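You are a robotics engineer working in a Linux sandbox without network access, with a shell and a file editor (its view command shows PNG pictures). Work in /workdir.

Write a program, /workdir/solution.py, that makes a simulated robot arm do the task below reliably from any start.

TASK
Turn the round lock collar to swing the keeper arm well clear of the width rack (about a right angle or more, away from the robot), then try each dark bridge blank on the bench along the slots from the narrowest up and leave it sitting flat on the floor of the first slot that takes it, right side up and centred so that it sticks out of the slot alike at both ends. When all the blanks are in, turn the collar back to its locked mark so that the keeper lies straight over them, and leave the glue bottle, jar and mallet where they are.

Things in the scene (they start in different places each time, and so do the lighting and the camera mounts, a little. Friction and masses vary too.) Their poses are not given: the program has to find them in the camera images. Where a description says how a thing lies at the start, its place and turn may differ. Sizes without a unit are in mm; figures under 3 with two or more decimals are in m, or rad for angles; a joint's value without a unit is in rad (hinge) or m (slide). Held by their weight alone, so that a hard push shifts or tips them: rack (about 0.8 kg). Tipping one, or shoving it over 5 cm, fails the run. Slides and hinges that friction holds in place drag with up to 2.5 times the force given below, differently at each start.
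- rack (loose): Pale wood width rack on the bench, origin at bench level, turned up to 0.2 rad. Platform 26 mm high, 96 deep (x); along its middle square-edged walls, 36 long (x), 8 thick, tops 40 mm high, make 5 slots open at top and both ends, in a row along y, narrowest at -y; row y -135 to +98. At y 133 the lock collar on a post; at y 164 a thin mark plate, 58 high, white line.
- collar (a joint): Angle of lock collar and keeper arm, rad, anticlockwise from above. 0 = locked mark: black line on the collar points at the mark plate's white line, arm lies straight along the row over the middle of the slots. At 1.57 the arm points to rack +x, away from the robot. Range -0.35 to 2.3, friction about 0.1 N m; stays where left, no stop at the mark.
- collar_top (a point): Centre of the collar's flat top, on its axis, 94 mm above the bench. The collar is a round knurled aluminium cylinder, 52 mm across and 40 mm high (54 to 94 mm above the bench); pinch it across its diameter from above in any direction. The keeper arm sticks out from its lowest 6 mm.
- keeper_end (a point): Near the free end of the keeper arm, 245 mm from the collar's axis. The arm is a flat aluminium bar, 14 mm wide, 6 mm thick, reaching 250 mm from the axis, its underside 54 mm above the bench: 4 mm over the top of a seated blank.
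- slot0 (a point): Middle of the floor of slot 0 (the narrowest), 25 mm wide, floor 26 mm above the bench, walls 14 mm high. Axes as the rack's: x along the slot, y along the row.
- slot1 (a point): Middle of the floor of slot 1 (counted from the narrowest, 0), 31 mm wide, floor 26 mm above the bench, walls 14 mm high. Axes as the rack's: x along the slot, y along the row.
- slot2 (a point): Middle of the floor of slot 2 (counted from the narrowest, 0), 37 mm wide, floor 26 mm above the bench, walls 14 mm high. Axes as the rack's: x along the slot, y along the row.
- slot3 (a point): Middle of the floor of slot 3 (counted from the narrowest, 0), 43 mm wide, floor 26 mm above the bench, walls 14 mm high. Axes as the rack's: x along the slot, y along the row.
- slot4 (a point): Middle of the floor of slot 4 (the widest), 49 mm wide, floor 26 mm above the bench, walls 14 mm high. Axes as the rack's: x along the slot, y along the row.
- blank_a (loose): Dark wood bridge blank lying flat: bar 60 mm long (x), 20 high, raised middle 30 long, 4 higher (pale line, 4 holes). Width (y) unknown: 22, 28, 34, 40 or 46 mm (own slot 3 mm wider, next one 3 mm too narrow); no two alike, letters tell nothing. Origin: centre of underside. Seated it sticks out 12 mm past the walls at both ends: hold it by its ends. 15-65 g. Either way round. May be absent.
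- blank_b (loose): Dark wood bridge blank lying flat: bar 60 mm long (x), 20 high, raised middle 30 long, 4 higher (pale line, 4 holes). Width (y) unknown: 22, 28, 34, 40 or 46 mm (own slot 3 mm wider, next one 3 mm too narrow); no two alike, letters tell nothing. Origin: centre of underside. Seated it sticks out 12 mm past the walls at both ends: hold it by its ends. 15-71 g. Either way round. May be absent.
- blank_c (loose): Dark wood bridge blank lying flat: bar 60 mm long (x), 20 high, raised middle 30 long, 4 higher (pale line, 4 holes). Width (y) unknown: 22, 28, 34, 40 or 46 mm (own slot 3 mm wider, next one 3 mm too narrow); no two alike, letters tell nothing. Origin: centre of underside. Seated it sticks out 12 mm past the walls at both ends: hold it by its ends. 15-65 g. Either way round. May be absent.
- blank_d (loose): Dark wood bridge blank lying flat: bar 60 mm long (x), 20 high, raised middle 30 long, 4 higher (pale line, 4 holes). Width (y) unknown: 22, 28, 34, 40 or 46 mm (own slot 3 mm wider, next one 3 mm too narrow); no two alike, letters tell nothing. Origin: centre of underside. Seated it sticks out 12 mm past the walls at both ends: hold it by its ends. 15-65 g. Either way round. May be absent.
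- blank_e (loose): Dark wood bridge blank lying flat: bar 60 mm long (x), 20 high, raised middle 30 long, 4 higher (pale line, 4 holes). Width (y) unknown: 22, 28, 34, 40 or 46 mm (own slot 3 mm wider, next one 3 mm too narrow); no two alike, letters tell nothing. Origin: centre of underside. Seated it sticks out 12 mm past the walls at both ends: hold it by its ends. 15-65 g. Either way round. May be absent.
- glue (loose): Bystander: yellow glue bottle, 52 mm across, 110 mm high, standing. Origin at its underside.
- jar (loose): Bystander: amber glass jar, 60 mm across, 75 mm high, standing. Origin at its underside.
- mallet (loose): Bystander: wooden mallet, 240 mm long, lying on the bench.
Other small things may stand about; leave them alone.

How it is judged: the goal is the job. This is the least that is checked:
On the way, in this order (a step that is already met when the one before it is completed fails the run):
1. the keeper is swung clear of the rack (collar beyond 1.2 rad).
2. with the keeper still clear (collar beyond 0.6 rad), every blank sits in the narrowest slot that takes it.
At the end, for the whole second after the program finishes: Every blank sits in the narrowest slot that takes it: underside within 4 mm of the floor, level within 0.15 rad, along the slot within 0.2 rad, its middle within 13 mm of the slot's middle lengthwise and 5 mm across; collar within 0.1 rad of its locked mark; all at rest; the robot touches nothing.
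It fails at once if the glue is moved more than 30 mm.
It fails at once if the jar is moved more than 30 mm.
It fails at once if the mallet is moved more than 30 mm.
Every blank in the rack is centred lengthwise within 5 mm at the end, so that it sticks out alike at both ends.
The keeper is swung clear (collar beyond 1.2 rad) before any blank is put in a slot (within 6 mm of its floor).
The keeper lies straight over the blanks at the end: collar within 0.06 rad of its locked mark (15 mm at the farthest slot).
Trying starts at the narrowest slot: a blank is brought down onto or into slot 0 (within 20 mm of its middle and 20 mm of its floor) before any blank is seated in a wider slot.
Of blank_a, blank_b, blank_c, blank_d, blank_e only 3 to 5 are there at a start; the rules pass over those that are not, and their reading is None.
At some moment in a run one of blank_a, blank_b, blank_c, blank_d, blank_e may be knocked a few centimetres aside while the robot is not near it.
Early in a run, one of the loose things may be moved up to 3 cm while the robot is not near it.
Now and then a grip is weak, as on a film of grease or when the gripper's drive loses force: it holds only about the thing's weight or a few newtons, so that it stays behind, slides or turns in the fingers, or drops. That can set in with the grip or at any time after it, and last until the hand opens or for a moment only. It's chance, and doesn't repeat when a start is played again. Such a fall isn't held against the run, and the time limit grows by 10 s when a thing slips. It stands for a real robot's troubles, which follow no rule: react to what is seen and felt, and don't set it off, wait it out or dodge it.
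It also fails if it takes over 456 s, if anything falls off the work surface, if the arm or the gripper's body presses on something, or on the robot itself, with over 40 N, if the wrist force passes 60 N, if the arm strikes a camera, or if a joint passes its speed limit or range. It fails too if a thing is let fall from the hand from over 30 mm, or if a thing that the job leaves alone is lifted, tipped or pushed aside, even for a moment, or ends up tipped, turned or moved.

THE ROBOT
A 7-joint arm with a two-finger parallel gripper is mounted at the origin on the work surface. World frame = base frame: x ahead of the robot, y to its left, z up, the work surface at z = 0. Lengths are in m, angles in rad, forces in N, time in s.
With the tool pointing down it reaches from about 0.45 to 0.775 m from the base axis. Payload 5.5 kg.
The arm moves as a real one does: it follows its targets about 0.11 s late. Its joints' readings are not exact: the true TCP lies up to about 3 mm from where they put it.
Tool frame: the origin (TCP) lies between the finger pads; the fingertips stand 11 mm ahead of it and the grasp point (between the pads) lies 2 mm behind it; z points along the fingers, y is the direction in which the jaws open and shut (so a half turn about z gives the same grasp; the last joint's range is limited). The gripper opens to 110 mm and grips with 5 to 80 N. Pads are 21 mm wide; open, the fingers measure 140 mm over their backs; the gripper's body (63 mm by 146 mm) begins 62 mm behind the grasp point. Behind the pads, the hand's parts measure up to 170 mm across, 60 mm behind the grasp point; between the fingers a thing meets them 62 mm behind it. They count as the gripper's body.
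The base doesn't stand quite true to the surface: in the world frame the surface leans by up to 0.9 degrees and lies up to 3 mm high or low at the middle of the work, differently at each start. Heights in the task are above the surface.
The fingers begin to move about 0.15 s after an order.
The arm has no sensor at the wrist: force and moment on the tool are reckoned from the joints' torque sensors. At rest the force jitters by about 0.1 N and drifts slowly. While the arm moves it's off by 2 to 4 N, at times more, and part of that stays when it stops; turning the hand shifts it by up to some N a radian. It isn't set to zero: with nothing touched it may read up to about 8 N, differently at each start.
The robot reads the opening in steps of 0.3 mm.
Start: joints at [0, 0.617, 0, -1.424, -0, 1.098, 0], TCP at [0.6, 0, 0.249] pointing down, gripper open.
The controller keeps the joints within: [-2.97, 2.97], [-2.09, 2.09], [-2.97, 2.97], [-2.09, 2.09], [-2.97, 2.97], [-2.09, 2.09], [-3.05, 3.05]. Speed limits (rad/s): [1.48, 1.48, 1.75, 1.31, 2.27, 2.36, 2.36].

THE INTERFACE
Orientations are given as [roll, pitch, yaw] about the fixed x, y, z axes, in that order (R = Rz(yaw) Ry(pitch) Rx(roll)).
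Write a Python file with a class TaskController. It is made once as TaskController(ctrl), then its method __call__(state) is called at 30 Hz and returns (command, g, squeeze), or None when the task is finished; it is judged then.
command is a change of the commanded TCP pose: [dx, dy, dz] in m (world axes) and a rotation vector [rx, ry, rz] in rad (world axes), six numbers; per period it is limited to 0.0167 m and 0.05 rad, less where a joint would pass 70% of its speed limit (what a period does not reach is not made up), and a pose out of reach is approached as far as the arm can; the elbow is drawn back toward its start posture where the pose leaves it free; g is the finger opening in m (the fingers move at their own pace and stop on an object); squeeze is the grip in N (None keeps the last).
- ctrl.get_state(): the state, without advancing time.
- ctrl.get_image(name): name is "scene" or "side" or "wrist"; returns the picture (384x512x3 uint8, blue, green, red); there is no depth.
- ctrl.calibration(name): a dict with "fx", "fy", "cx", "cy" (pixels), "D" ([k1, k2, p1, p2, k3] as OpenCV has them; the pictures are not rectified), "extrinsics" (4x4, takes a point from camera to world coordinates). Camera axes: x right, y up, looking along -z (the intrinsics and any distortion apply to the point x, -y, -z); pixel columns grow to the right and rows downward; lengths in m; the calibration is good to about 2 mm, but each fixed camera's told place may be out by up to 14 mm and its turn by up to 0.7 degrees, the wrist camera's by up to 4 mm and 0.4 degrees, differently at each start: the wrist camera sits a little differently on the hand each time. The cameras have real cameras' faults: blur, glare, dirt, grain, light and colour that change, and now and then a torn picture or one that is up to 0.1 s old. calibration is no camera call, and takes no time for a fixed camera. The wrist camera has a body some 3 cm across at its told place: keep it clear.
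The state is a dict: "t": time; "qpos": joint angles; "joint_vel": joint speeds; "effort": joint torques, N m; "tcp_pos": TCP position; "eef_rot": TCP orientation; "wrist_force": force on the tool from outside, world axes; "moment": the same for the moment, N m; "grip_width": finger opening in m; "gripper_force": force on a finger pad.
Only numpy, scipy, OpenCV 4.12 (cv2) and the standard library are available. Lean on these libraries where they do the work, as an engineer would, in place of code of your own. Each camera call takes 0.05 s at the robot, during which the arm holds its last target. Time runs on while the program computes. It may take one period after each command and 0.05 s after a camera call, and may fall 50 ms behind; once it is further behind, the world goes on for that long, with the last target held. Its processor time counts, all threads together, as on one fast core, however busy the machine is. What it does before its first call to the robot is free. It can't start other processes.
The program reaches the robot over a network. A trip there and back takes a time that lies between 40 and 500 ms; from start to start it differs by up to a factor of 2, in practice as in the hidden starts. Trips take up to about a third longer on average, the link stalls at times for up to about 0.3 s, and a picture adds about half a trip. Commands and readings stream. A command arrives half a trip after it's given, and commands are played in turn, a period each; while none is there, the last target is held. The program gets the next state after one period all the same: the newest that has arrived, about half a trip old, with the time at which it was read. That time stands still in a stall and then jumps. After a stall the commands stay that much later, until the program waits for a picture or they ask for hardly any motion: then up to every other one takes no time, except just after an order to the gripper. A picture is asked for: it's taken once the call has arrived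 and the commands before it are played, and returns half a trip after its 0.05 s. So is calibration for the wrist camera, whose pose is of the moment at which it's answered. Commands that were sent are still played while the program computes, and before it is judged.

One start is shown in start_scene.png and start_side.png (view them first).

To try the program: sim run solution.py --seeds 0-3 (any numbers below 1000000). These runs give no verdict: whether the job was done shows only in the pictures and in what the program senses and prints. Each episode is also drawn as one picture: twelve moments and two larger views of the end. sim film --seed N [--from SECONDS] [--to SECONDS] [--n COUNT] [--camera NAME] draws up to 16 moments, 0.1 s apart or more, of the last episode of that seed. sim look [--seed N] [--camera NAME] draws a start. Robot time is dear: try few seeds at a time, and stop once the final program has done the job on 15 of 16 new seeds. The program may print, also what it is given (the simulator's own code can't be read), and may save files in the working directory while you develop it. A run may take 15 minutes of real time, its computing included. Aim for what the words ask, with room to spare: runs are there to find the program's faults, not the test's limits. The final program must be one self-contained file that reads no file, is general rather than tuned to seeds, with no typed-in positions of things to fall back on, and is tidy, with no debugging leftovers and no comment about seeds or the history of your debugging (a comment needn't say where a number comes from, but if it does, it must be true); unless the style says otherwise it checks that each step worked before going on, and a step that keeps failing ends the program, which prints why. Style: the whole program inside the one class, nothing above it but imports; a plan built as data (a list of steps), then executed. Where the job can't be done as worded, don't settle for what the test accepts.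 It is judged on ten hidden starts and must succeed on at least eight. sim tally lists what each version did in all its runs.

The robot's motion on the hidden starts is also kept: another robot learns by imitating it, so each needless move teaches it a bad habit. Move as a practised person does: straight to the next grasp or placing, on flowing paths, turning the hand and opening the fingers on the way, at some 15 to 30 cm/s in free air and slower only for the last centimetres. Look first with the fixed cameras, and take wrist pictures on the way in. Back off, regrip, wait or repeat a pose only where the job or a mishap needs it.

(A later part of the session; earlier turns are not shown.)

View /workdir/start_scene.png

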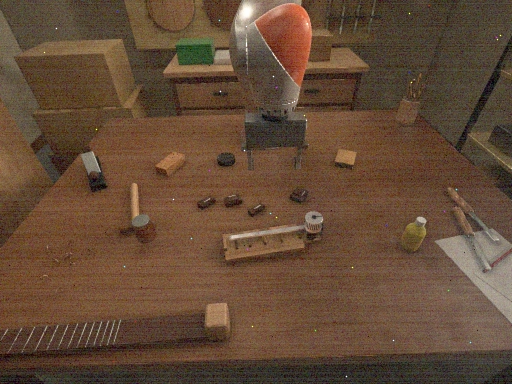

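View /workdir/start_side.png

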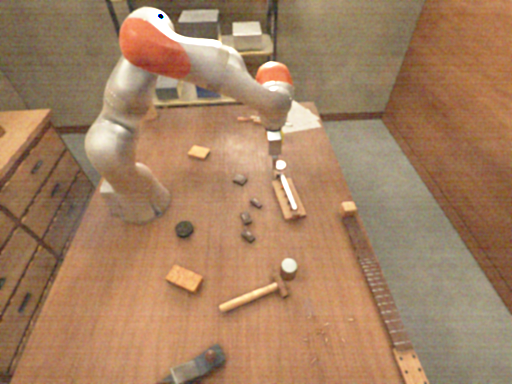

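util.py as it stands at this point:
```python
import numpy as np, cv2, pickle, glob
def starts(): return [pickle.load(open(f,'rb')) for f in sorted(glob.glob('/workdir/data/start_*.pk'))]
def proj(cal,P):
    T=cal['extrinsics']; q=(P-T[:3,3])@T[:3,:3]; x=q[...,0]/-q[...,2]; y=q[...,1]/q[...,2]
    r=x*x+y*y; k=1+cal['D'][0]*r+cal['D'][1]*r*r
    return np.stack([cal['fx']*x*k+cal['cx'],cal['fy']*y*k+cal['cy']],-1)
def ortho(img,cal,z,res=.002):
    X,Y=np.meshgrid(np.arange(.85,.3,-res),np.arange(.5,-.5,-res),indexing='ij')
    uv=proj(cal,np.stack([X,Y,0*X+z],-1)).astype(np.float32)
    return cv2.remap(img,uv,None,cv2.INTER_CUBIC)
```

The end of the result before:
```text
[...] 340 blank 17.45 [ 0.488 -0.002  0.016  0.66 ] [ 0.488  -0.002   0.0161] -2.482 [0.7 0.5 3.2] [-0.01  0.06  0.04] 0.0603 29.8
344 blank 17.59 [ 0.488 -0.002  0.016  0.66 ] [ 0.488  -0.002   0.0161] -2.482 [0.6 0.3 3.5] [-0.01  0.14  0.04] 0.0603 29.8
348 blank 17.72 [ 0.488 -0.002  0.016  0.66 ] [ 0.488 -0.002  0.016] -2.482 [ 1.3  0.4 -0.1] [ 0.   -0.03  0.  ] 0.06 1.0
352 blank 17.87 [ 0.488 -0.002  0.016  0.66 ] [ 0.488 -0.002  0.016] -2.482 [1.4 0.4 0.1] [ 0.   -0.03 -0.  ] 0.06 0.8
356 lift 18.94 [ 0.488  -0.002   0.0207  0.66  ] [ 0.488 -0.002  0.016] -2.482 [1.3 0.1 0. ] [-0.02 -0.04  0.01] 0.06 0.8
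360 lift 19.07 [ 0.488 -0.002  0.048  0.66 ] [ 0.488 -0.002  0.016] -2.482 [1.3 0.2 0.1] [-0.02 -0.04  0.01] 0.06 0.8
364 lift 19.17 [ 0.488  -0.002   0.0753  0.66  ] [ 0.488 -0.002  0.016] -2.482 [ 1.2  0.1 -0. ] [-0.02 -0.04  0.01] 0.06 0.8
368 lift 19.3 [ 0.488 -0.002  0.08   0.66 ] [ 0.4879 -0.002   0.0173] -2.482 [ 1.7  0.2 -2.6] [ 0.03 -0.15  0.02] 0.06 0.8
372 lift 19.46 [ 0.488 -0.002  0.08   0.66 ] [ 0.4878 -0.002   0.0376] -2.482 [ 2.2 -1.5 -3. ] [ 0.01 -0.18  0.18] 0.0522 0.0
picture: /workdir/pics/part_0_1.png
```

```bash
cd /workdir; python3 -c "
from util import *
log,pics=pickle.load(open('data/probe2.pk','rb'))
z=lambda i,x,y,w,h,k:cv2.resize(pics[i][1][y:y+h,x:x+w],None,fx=k,fy=k,interpolation=cv2.INTER_CUBIC)
cv2.imwrite('m.png',np.vstack([np.hstack([z(0,60,60,280,160,3),z(1,230,130,280,160,3)]),np.hstack([z(7,0,80,280,160,3),z(7,160,170,280,160,3)]),np.hstack([z(14,230,60,280,160,3),z(5,150,170,280,160,3)])]))
S=starts()
m=np.mean([d['wrist'][0] for d in S],0).astype(np.uint8)
cv2.imwrite('m1.png',np.vstack([cv2.resize(i[210:],None,fx=3,fy=3,interpolation=cv2.INTER_CUBIC) for i in (m,S[0]['wrist'][0],S[12]['wrist'][0])]))
"
```

View /workdir/m.png

View /workdir/m1.png

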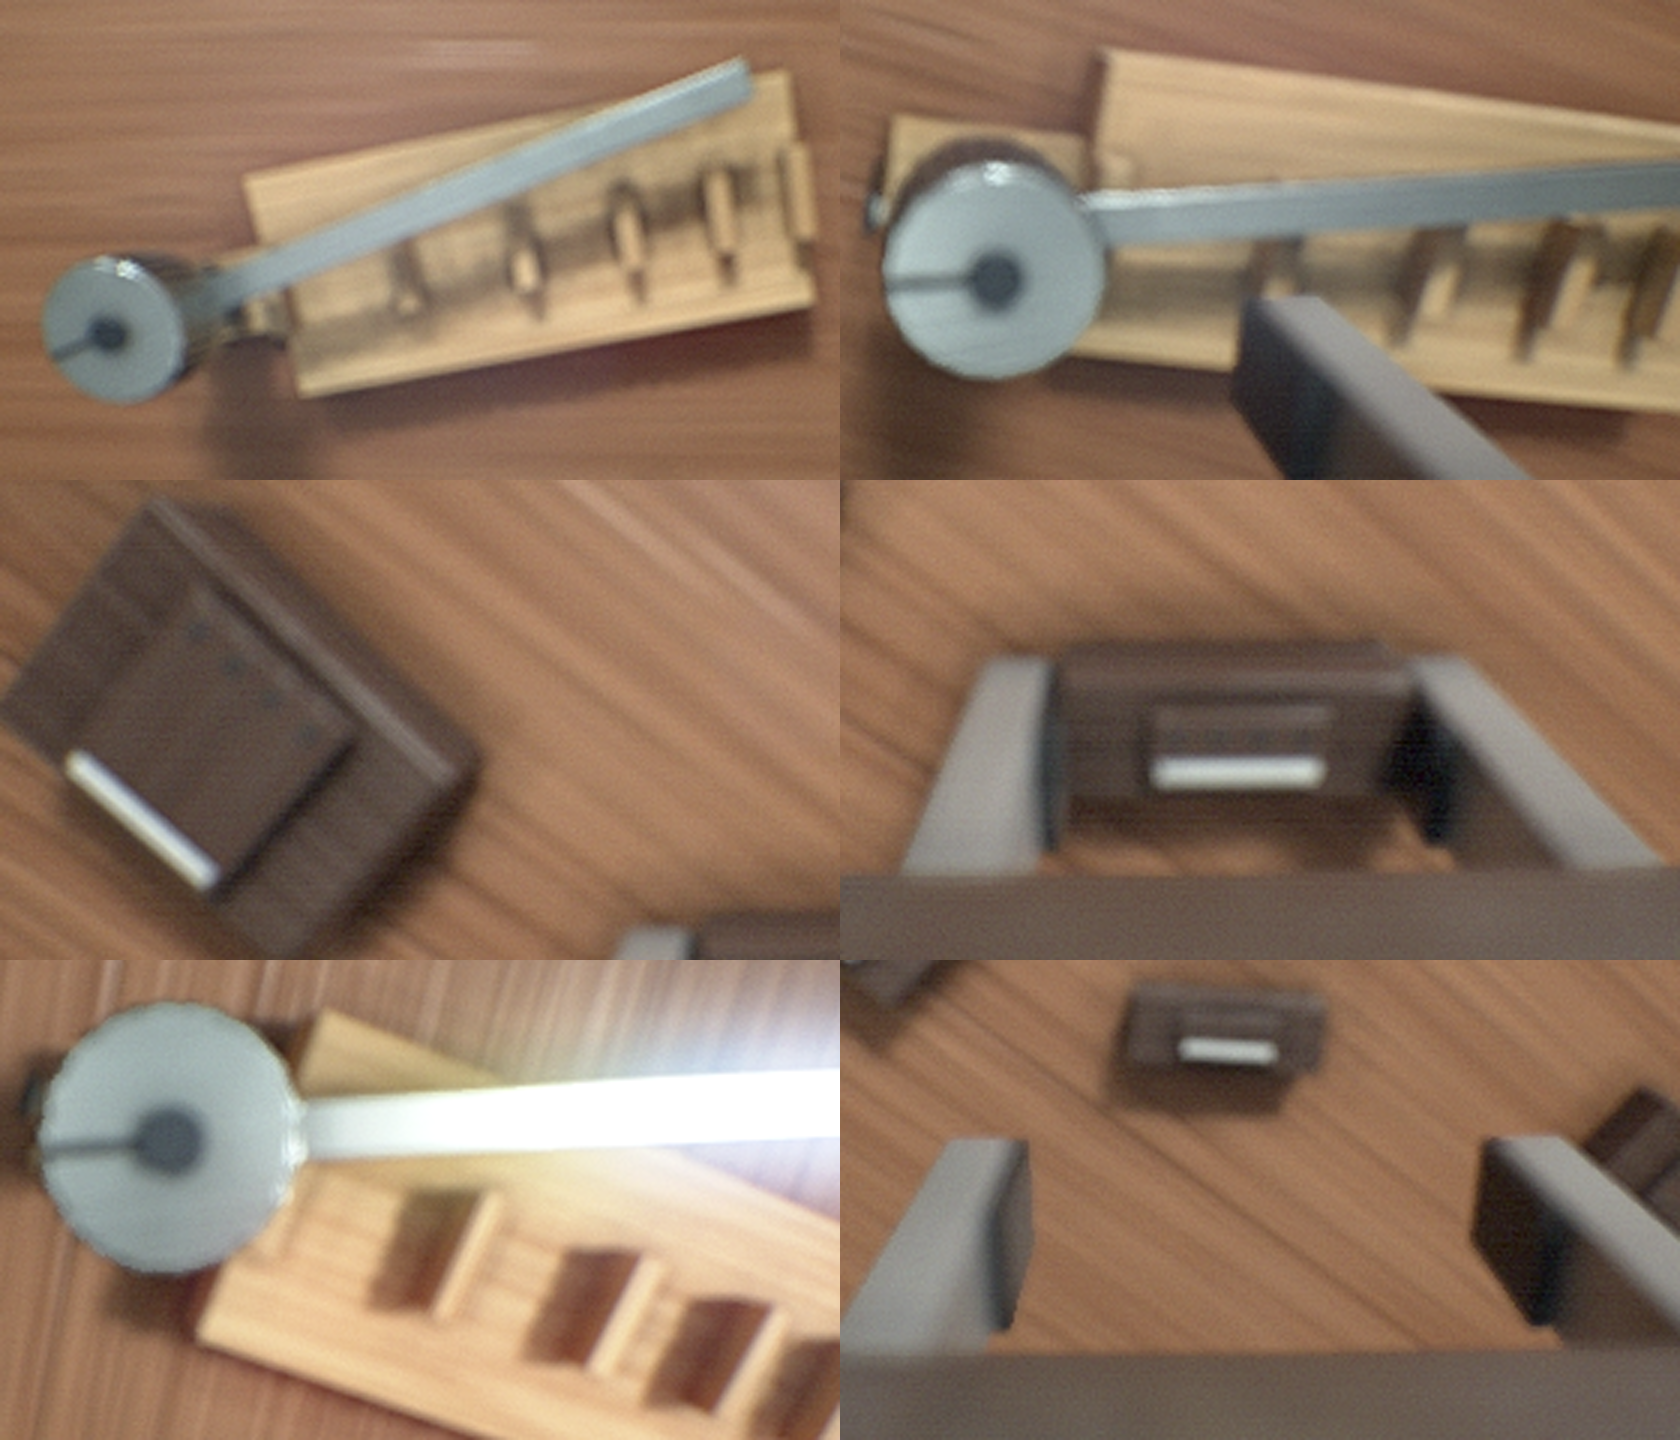

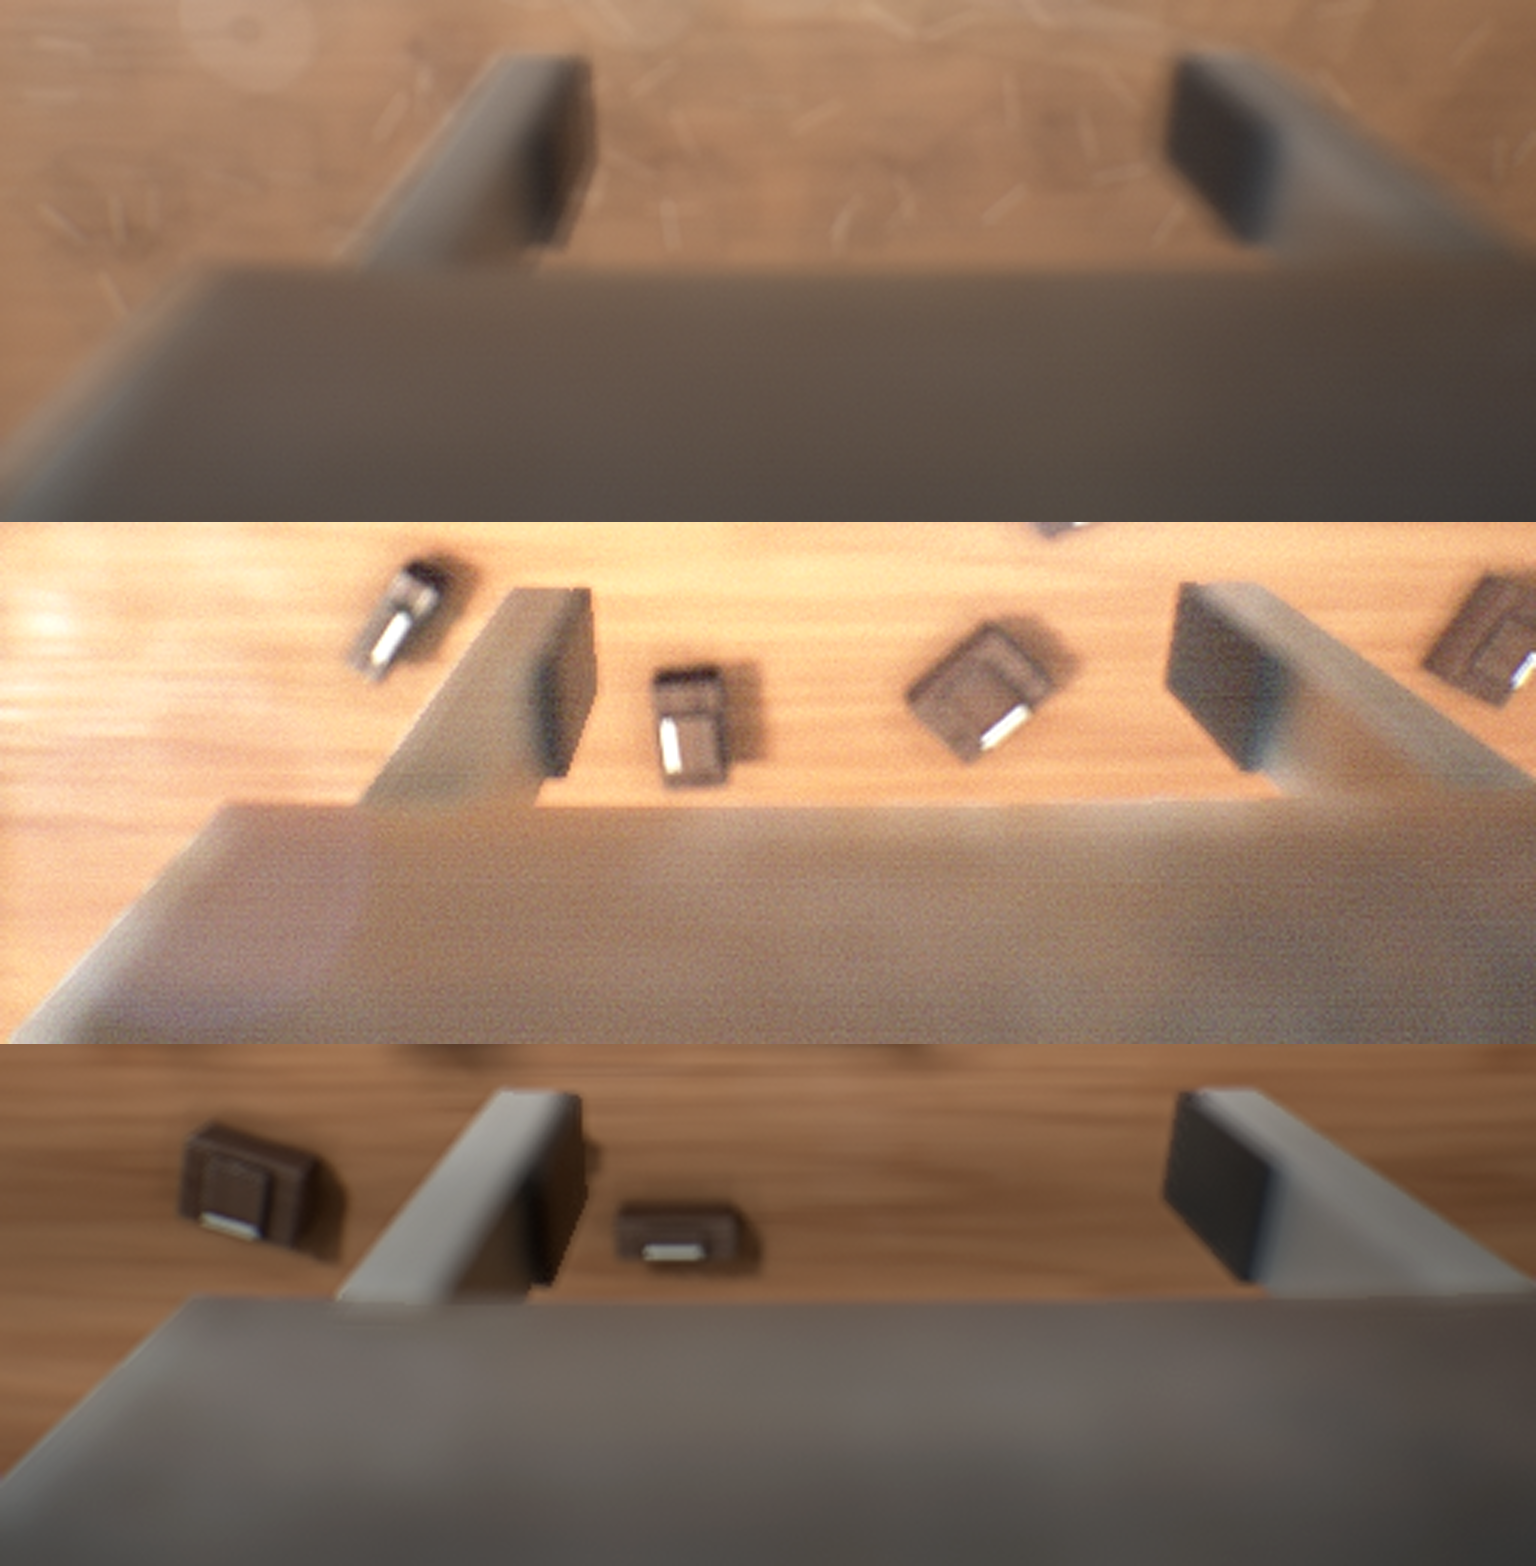

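```bash
cd /workdir; python3 -c "
from util import *
S=starts()
rows=[]
for k in (0,4,7,9,12,14,15):
  r=[]
  for n in ('scene','side','wrist'):
    o=cv2.GaussianBlur(ortho(cv2.medianBlur(S[k][n][0],3) if n=='scene' else S[k][n][0],S[k][n][1],.012),(0,0),1).astype(np.float32)+8
    L=np.log(o); c=L[...,2]-L[...,0]
    u=lambda a,g:np.clip(128+g*(a-np.median(a[60:220,120:380])),0,255).astype(np.uint8)
    r.append(np.vstack([u(L[...,2],130)[60:250],u(c,300)[60:250]]))
  rows.append(np.hstack(r))
cv2.imwrite('m.png',cv2.resize(np.vstack(rows),None,fx=.8,fy=.8,interpolation=cv2.INTER_AREA))
log,pics=pickle.load(open('data/probe2.pk','rb'))
for i in range(60,96): print(i,round(log[i][2]['t'],3),log[i][1][2].round(4),log[i][2]['tcp_pos'][2].round(5),round(log[i][2]['grip_width'],4),round(log[i][2]['gripper_force'],1))
"
```

View /workdir/m.png

```text
60 2.633 0.1387 0.14563 0.0851 0.0
61 3.558 0.135 0.14 0.0851 0.0
62 3.592 0.1296 0.14 0.0851 0.0
63 3.617 0.1229 0.14 0.0851 0.0
64 3.633 0.1154 0.14 0.0851 0.0
65 3.667 0.1076 0.14 0.0851 0.0
66 3.7 0.1001 0.14 0.0851 0.0
67 3.808 0.0934 0.14 0.0851 0.0
68 3.842 0.088 0.14001 0.0851 0.0
69 3.875 0.0843 0.14 0.0851 0.0
70 3.908 0.083 0.13998 0.0851 0.0
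71 3.95 0.083 0.13954 0.0851 0.0
72 3.983 0.083 0.13823 0.0851 0.0
73 4.017 0.083 0.1356 0.0851 0.0
74 4.05 0.083 0.13152 0.0851 0.0
75 4.067 0.083 0.12889 0.0851 0.0
76 4.1 0.083 0.12305 0.0851 0.0
77 4.133 0.083 0.11646 0.0851 0.0
78 4.183 0.083 0.10704 0.0851 0.0
79 4.217 0.083 0.10116 0.0851 0.0
80 4.25 0.083 0.09565 0.0851 0.0
81 4.283 0.083 0.09109 0.0851 0.0
82 4.317 0.083 0.08769 0.0851 0.0
83 4.35 0.083 0.08556 0.0851 0.0
84 4.383 0.083 0.08438 0.0851 0.0
85 4.417 0.083 0.08373 0.0845 0.0
86 4.45 0.083 0.08338 0.0781 0.0
87 4.483 0.083 0.08321 0.0681 0.0
88 4.517 0.083 0.08312 0.0561 0.0
89 4.55 0.083 0.08307 0.0516 30.0
90 4.583 0.083 0.08307 0.0516 30.0
91 4.608 0.083 0.08307 0.0516 30.0
92 4.642 0.083 0.08306 0.0516 30.0
93 4.675 0.083 0.08307 0.0516 30.0
94 4.708 0.083 0.08306 0.0516 30.0
95 4.75 0.083 0.08306 0.0516 30.0
```

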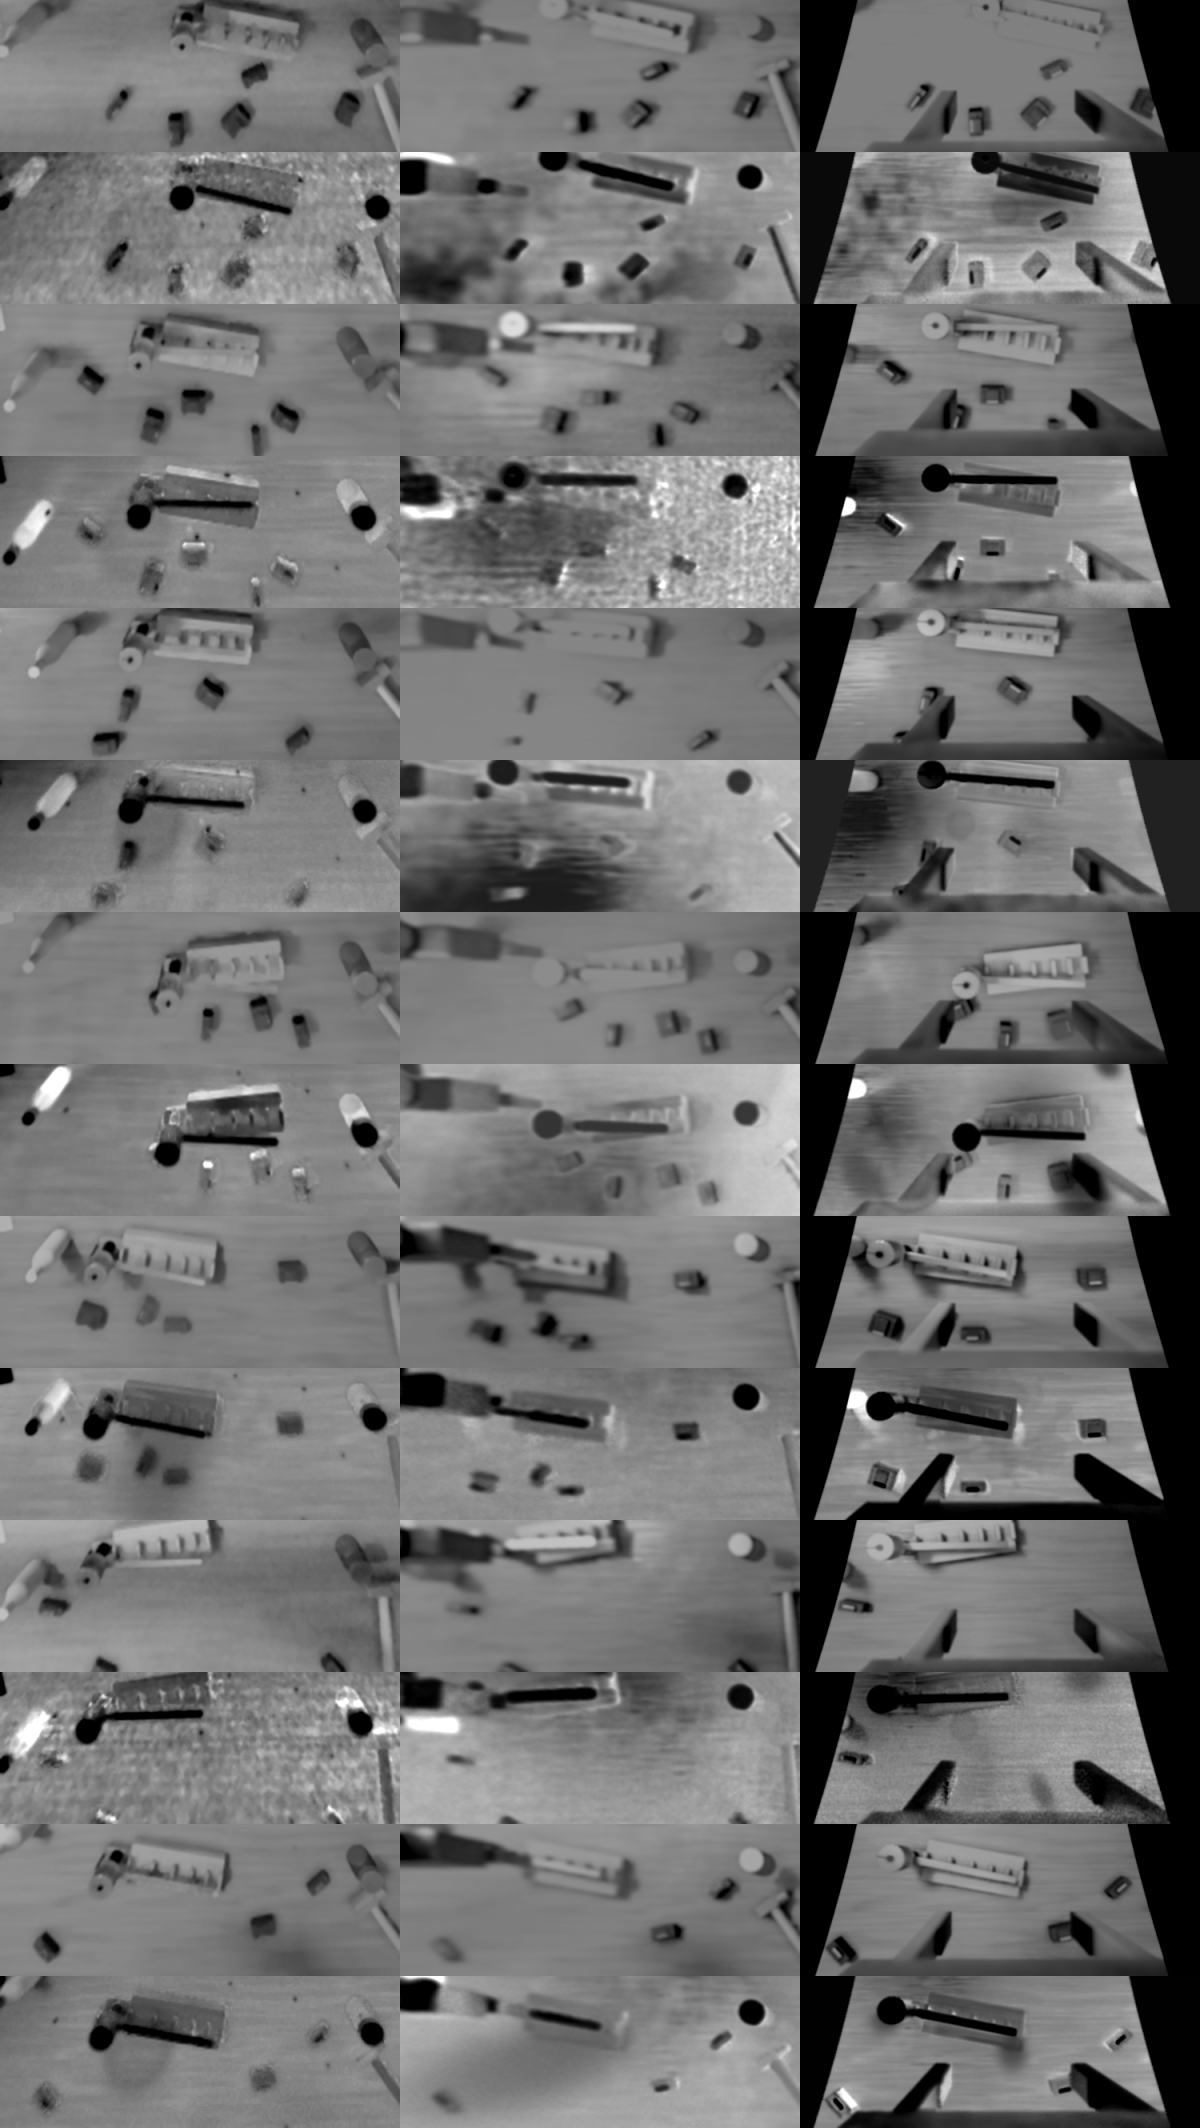

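```bash
cd /workdir; cat > vis0.py <<'E'
import itertools
from types import SimpleNamespace as NS
import cv2, numpy as np
from scipy.spatial.transform import Rotation
class V:
    GAMMA=1.0
    @staticmethod
    def pose(x=0., y=0., z=0., yaw=0., pitch=0., roll=0.):
        T = np.eye(4)
        T[:3, :3] = Rotation.from_euler("ZYX", [yaw, pitch, roll]).as_matrix()
        T[:3, 3] = x, y, z
        return T
    @staticmethod
    def apply(T, P): return P @ T[:3, :3].T + T[:3, 3]
    @staticmethod
    def box(x, y, z): return np.array(list(itertools.product(x, y, z)), float) / 1000
    @staticmethod
    def disc(r, zs, n=24):
        a = np.linspace(0, 2*np.pi, n, endpoint=False)
        return np.vstack([np.c_[r*np.cos(a), r*np.sin(a), np.full(n, z)] for z in zs]) / 1000
    def hand(s, st):
        r = st['eef_rot']
        return s.pose(*st['tcp_pos'], *r[::-1]) @ np.diag([-1., 1, -1, 1])
    def view(s, img, cal, cam=None):
        K = np.array([[cal['fx'], 0, cal['cx']], [0, cal['fy'], cal['cy']], [0, 0, 1]])
        img = cv2.undistort(img, K, np.asarray(cal['D']))
        if cam is None: cam = cal['extrinsics'] @ np.diag([1., -1, -1, 1])
        f=cv2.GaussianBlur(((img.astype(np.float32)/255)**s.GAMMA), (0, 0), 1.0)
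        return NS(raw=img, img=f, K=K, cam=cam)
    def pixels(s, v, P, cam=None):
        cam = v.cam if cam is None else cam
        q = (P - cam[:3, 3]) @ cam[:3, :3] @ v.K.T
        return q[..., :2] / np.maximum(q[..., 2:], 0.01)
    def outline(s, parts, shape):
        hidden = np.zeros(shape, np.uint8); rows = []; first = 0
        for k,(uv, kind, hides) in enumerate(parts):
            hull = cv2.convexHull(uv.astype(np.float32), returnPoints=False).ravel()
            if kind is not None:
                for a, b in zip(hull, np.roll(hull, -1)):
                    d = uv[b] - uv[a]; L = np.hypot(*d); n = max(1, int(L / 4))
                    if L<1: continue
                    t = (np.arange(n) + .5) / n
                    p = np.rint(uv[a] + t[:, None] * d).astype(int)
                    ok = (p > 5).all(1) & (p < np.array(shape[::-1]) - 6).all(1)
                    ok[ok] = hidden[p[ok, 1], p[ok, 0]] == 0
                    rows += [(first + a, first + b, u, d[1] / L, -d[0] / L, kind,k) for u in t[ok]]
            if hides:
                poly = np.rint(uv[hull]).astype(np.int32)
                cv2.fillConvexPoly(hidden, poly, 1); cv2.polylines(hidden, [poly], True, 1, 7)
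            first += len(uv)
        return np.array(rows).reshape(-1, 7)
    def fit(s, v, model, x0, sigma, reaches=(6, 3, 1.5), start=None):
        x0 = np.array(x0, float); x = x0.copy() if start is None else np.array(start,float); sigma = np.asarray(sigma, float)
        for reach in reaches:
            parts = model(x); uv = np.vstack([p[0] for p in parts])
            e = s.outline(parts, v.img.shape[:2])
            a, b, t, n, kind = e[:, 0].astype(int), e[:, 1].astype(int), e[:, 2:3], e[:, 3:5], e[:, 5:6]
            at = lambda q: q[a] * (1 - t) + q[b] * t
            p = at(uv)
            J = np.stack([((at(np.vstack([q[0] for q in model(x + d)])) - p) * n).sum(1) * 100 for d in np.diag(sigma / 100)], 1)
            r = np.arange(-int(2 * reach + 3), int(2 * reach + 3) + 1.)
            grid = p[:, None] + r[:, None] * n[:, None]
            prof = sum(cv2.remap(v.img, (grid + k * n[:, None, ::-1] * [1, -1]).astype(np.float32), None, cv2.INTER_LINEAR) for k in (-1.3, 0, 1.3)) / 3
            g = (prof[:, :-2] - prof[:, 2:]) / (prof.mean((1, 2), keepdims=True) + .05)
            mag = np.linalg.norm(g, axis=2)
            mag = np.where(kind * g.sum(2) < 0, 0, mag)
            l, m, h = mag[:, :-2], mag[:, 1:-1], mag[:, 2:]
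            where = r[2:-2] + .5 * (l - h) / np.minimum(l - 2 * m + h, -1e-6)
            strength = ((m > l) & (m >= h)) * m ** 2 / (m ** 2 + .15 ** 2)
            where=np.where(strength>0,where,0)
            z = np.zeros(len(x)); prior = (x - x0) / sigma
            for width in reach * np.array([1, 1, .8, .65, .5, .5]):
                w = strength * np.exp(-.5 * ((where - (J @ z)[:, None]) / width) ** 2)
                target = (w * where).sum(1) / (w.sum(1) + 1e-9)
                support = w.sum(1) / (w.sum(1) + .15)
                W = support / (1.0 * max(1,reach/2)) ** 2
                z = np.linalg.solve(J.T * W @ J + np.eye(len(x)), J.T @ (W * target) - prior)
            x = x + z * sigma
        s.dbg = NS(p=p + (J @ z)[:, None] * n, n=n, res=target - J @ z, support=support, part=e[:,6].astype(int),a=a,b=b,sd=np.sqrt(np.diag(np.linalg.inv(J.T * W @ J + np.eye(len(x)))))*sigma)
        return x, support.mean()
    def draw(s, v, k=3, crop=None, dbgs=None):
        im = cv2.resize(v.raw, None, fx=k, fy=k, interpolation=cv2.INTER_CUBIC)
        for d in dbgs or [s.dbg]:
          for p, w in zip(d.p, d.support):
            cv2.circle(im, tuple(np.rint(((p + .5) * k - .5)*4).astype(int).tolist()), 5, (0, 255, 0) if w > .5 else (255, 0, 255), -1,cv2.LINE_AA,2)
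        return im
E
cat > t1.py <<'E'
from util import *; from vis0 import *
import time
np.set_printoptions(precision=2,suppress=True,linewidth=200)
s=V(); S=starts()
def hm(v,M0,gap,G):
    def model(x):
        cam=M0.copy(); cam[:3,3]+=x[:3]; cam[:3,:3]=Rotation.from_rotvec(x[3:6]).as_matrix()@M0[:3,:3]
        G_=G+np.r_[x[6:]*1000,np.zeros(len(G)-len(x[6:]))]
        bx,bz,by,pz,pt,fo,fw,ft=G_; g=gap*500
        P=[s.box((-bx,bx),(-by,by),(bz,105))]
        for k in(-1,1): P+=[s.box((-10.5,10.5),(k*g,k*(g+pt)),(-11,pz)),s.box((-fw,fw),(k*(g+pt),k*(g+fo)),(-ft,62))]
        return P,cam
    def m2(x):
        P,cam=model(x); return [(s.pixels(v,p,cam),0,True) for p in P]
    return m2
G=np.array([31.5,60,73,15,3,15,10.5,11]); ims=[]
for d in S:
    v=s.view(*d['wrist']); M0=np.linalg.inv(s.hand(d['state2']))@v.cam
    t=time.time(); x,sc=s.fit(v,hm(v,M0,d['state2']['grip_width'],G),np.zeros(14),[.002]*3+[.003]*3+[.002]*8,(10,6,3,1.5))
    print(x[:3]*1e3,np.degrees(x[3:6]),x[6:]*1e3+G,round(sc,2),round(time.time()-t,3)); ims.append(s.draw(v)[630:])
print(M0)
cv2.imwrite('m.png',np.vstack([ims[i] for i in (0,1,12)]))
E
python3 t1.py
```

View /workdir/m.png

```text
[ 3.11  1.23 -1.33] [ 0.01 -0.1  -0.13] [35.53 58.07 73.27 15.    2.41 13.86 11.26  9.42] 0.33 0.013
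[ 2.45 -2.42 -0.64] [ 0.06 -0.09  0.11] [35.61 60.19 75.76 15.    1.66 14.52 11.42 10.28] 0.38 0.013
[ 1.25  0.5  -1.21] [ 0.18 -0.03  0.3 ] [33.46 55.58 67.85 15.    2.89 13.89 11.89  8.83] 0.32 0.013
[3.75 0.56 0.11] [ 0.11 -0.09  0.15] [35.66 59.44 75.1  15.    2.36 15.36 10.52 11.17] 0.27 0.012
[0.51 0.22 2.54] [-0.05 -0.   -0.18] [33.62 61.04 75.68 15.    2.09 14.16 11.31  9.95] 0.3 0.012
[-0.22  1.09  1.42] [0.08 0.05 0.06] [30.46 60.57 72.99 14.49  3.09 15.51 11.67 12.34] 0.34 0.013
[ 0.7   1.49 -2.97] [-0.06 -0.07 -0.21] [34.85 59.73 74.87 15.    3.3  14.95 10.14 10.9 ] 0.47 0.013
[ 1.23 -0.79 -1.05] [-0.   -0.03 -0.02] [33.6  59.37 73.62 15.    2.08 15.18 10.87 10.69] 0.33 0.013
[ 1.03  1.54 -1.54] [ 0.03 -0.04 -0.09] [34.12 61.27 76.25 15.    2.68 15.3  10.56 11.43] 0.38 0.013
[ 1.36 -0.99 -1.21] [ 0.09 -0.08  0.2 ] [36.53 58.53 74.29 15.    2.6  14.42 10.41 10.52] 0.34 0.013
[ 4.11 -2.34  1.72] [-0.08 -0.02 -0.15] [31.66 60.39 73.6  15.83  2.45 14.17 11.71  9.82] 0.43 0.013
[-1.12  1.72  0.73] [0.07 0.04 0.11] [29.97 60.79 72.92 15.31  0.44 13.97  5.82 10.14] 0.38 0.013
[ 0.04 -0.13 -2.11] [ 0.1  -0.04  0.12] [34.86 58.33 73.04 15.    2.46 14.99 11.26 11.  ] 0.3 0.012
[ 0.77  2.28 -1.62] [ 0.01 -0.08 -0.07] [36.5  57.08 72.18 15.    2.72 15.51 10.19 11.3 ] 0.26 0.012
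[ 2.39  1.02 -0.76] [ 0.07 -0.08  0.08] [35.18 58.01 72.87 15.    2.21 15.35 10.3  11.37] 0.3 0.013
[ 0.86 -3.12 -2.  ] [-0.03 -0.03  0.09] [33.05 55.94 68.45 15.    2.46 15.29 10.98 10.95] 0.31 0.013
[[-0.   -0.96 -0.27  0.07]
 [-1.    0.   -0.    0.02]
 [ 0.    0.27 -0.96  0.13]
 [ 0.    0.    0.    1.  ]]
```

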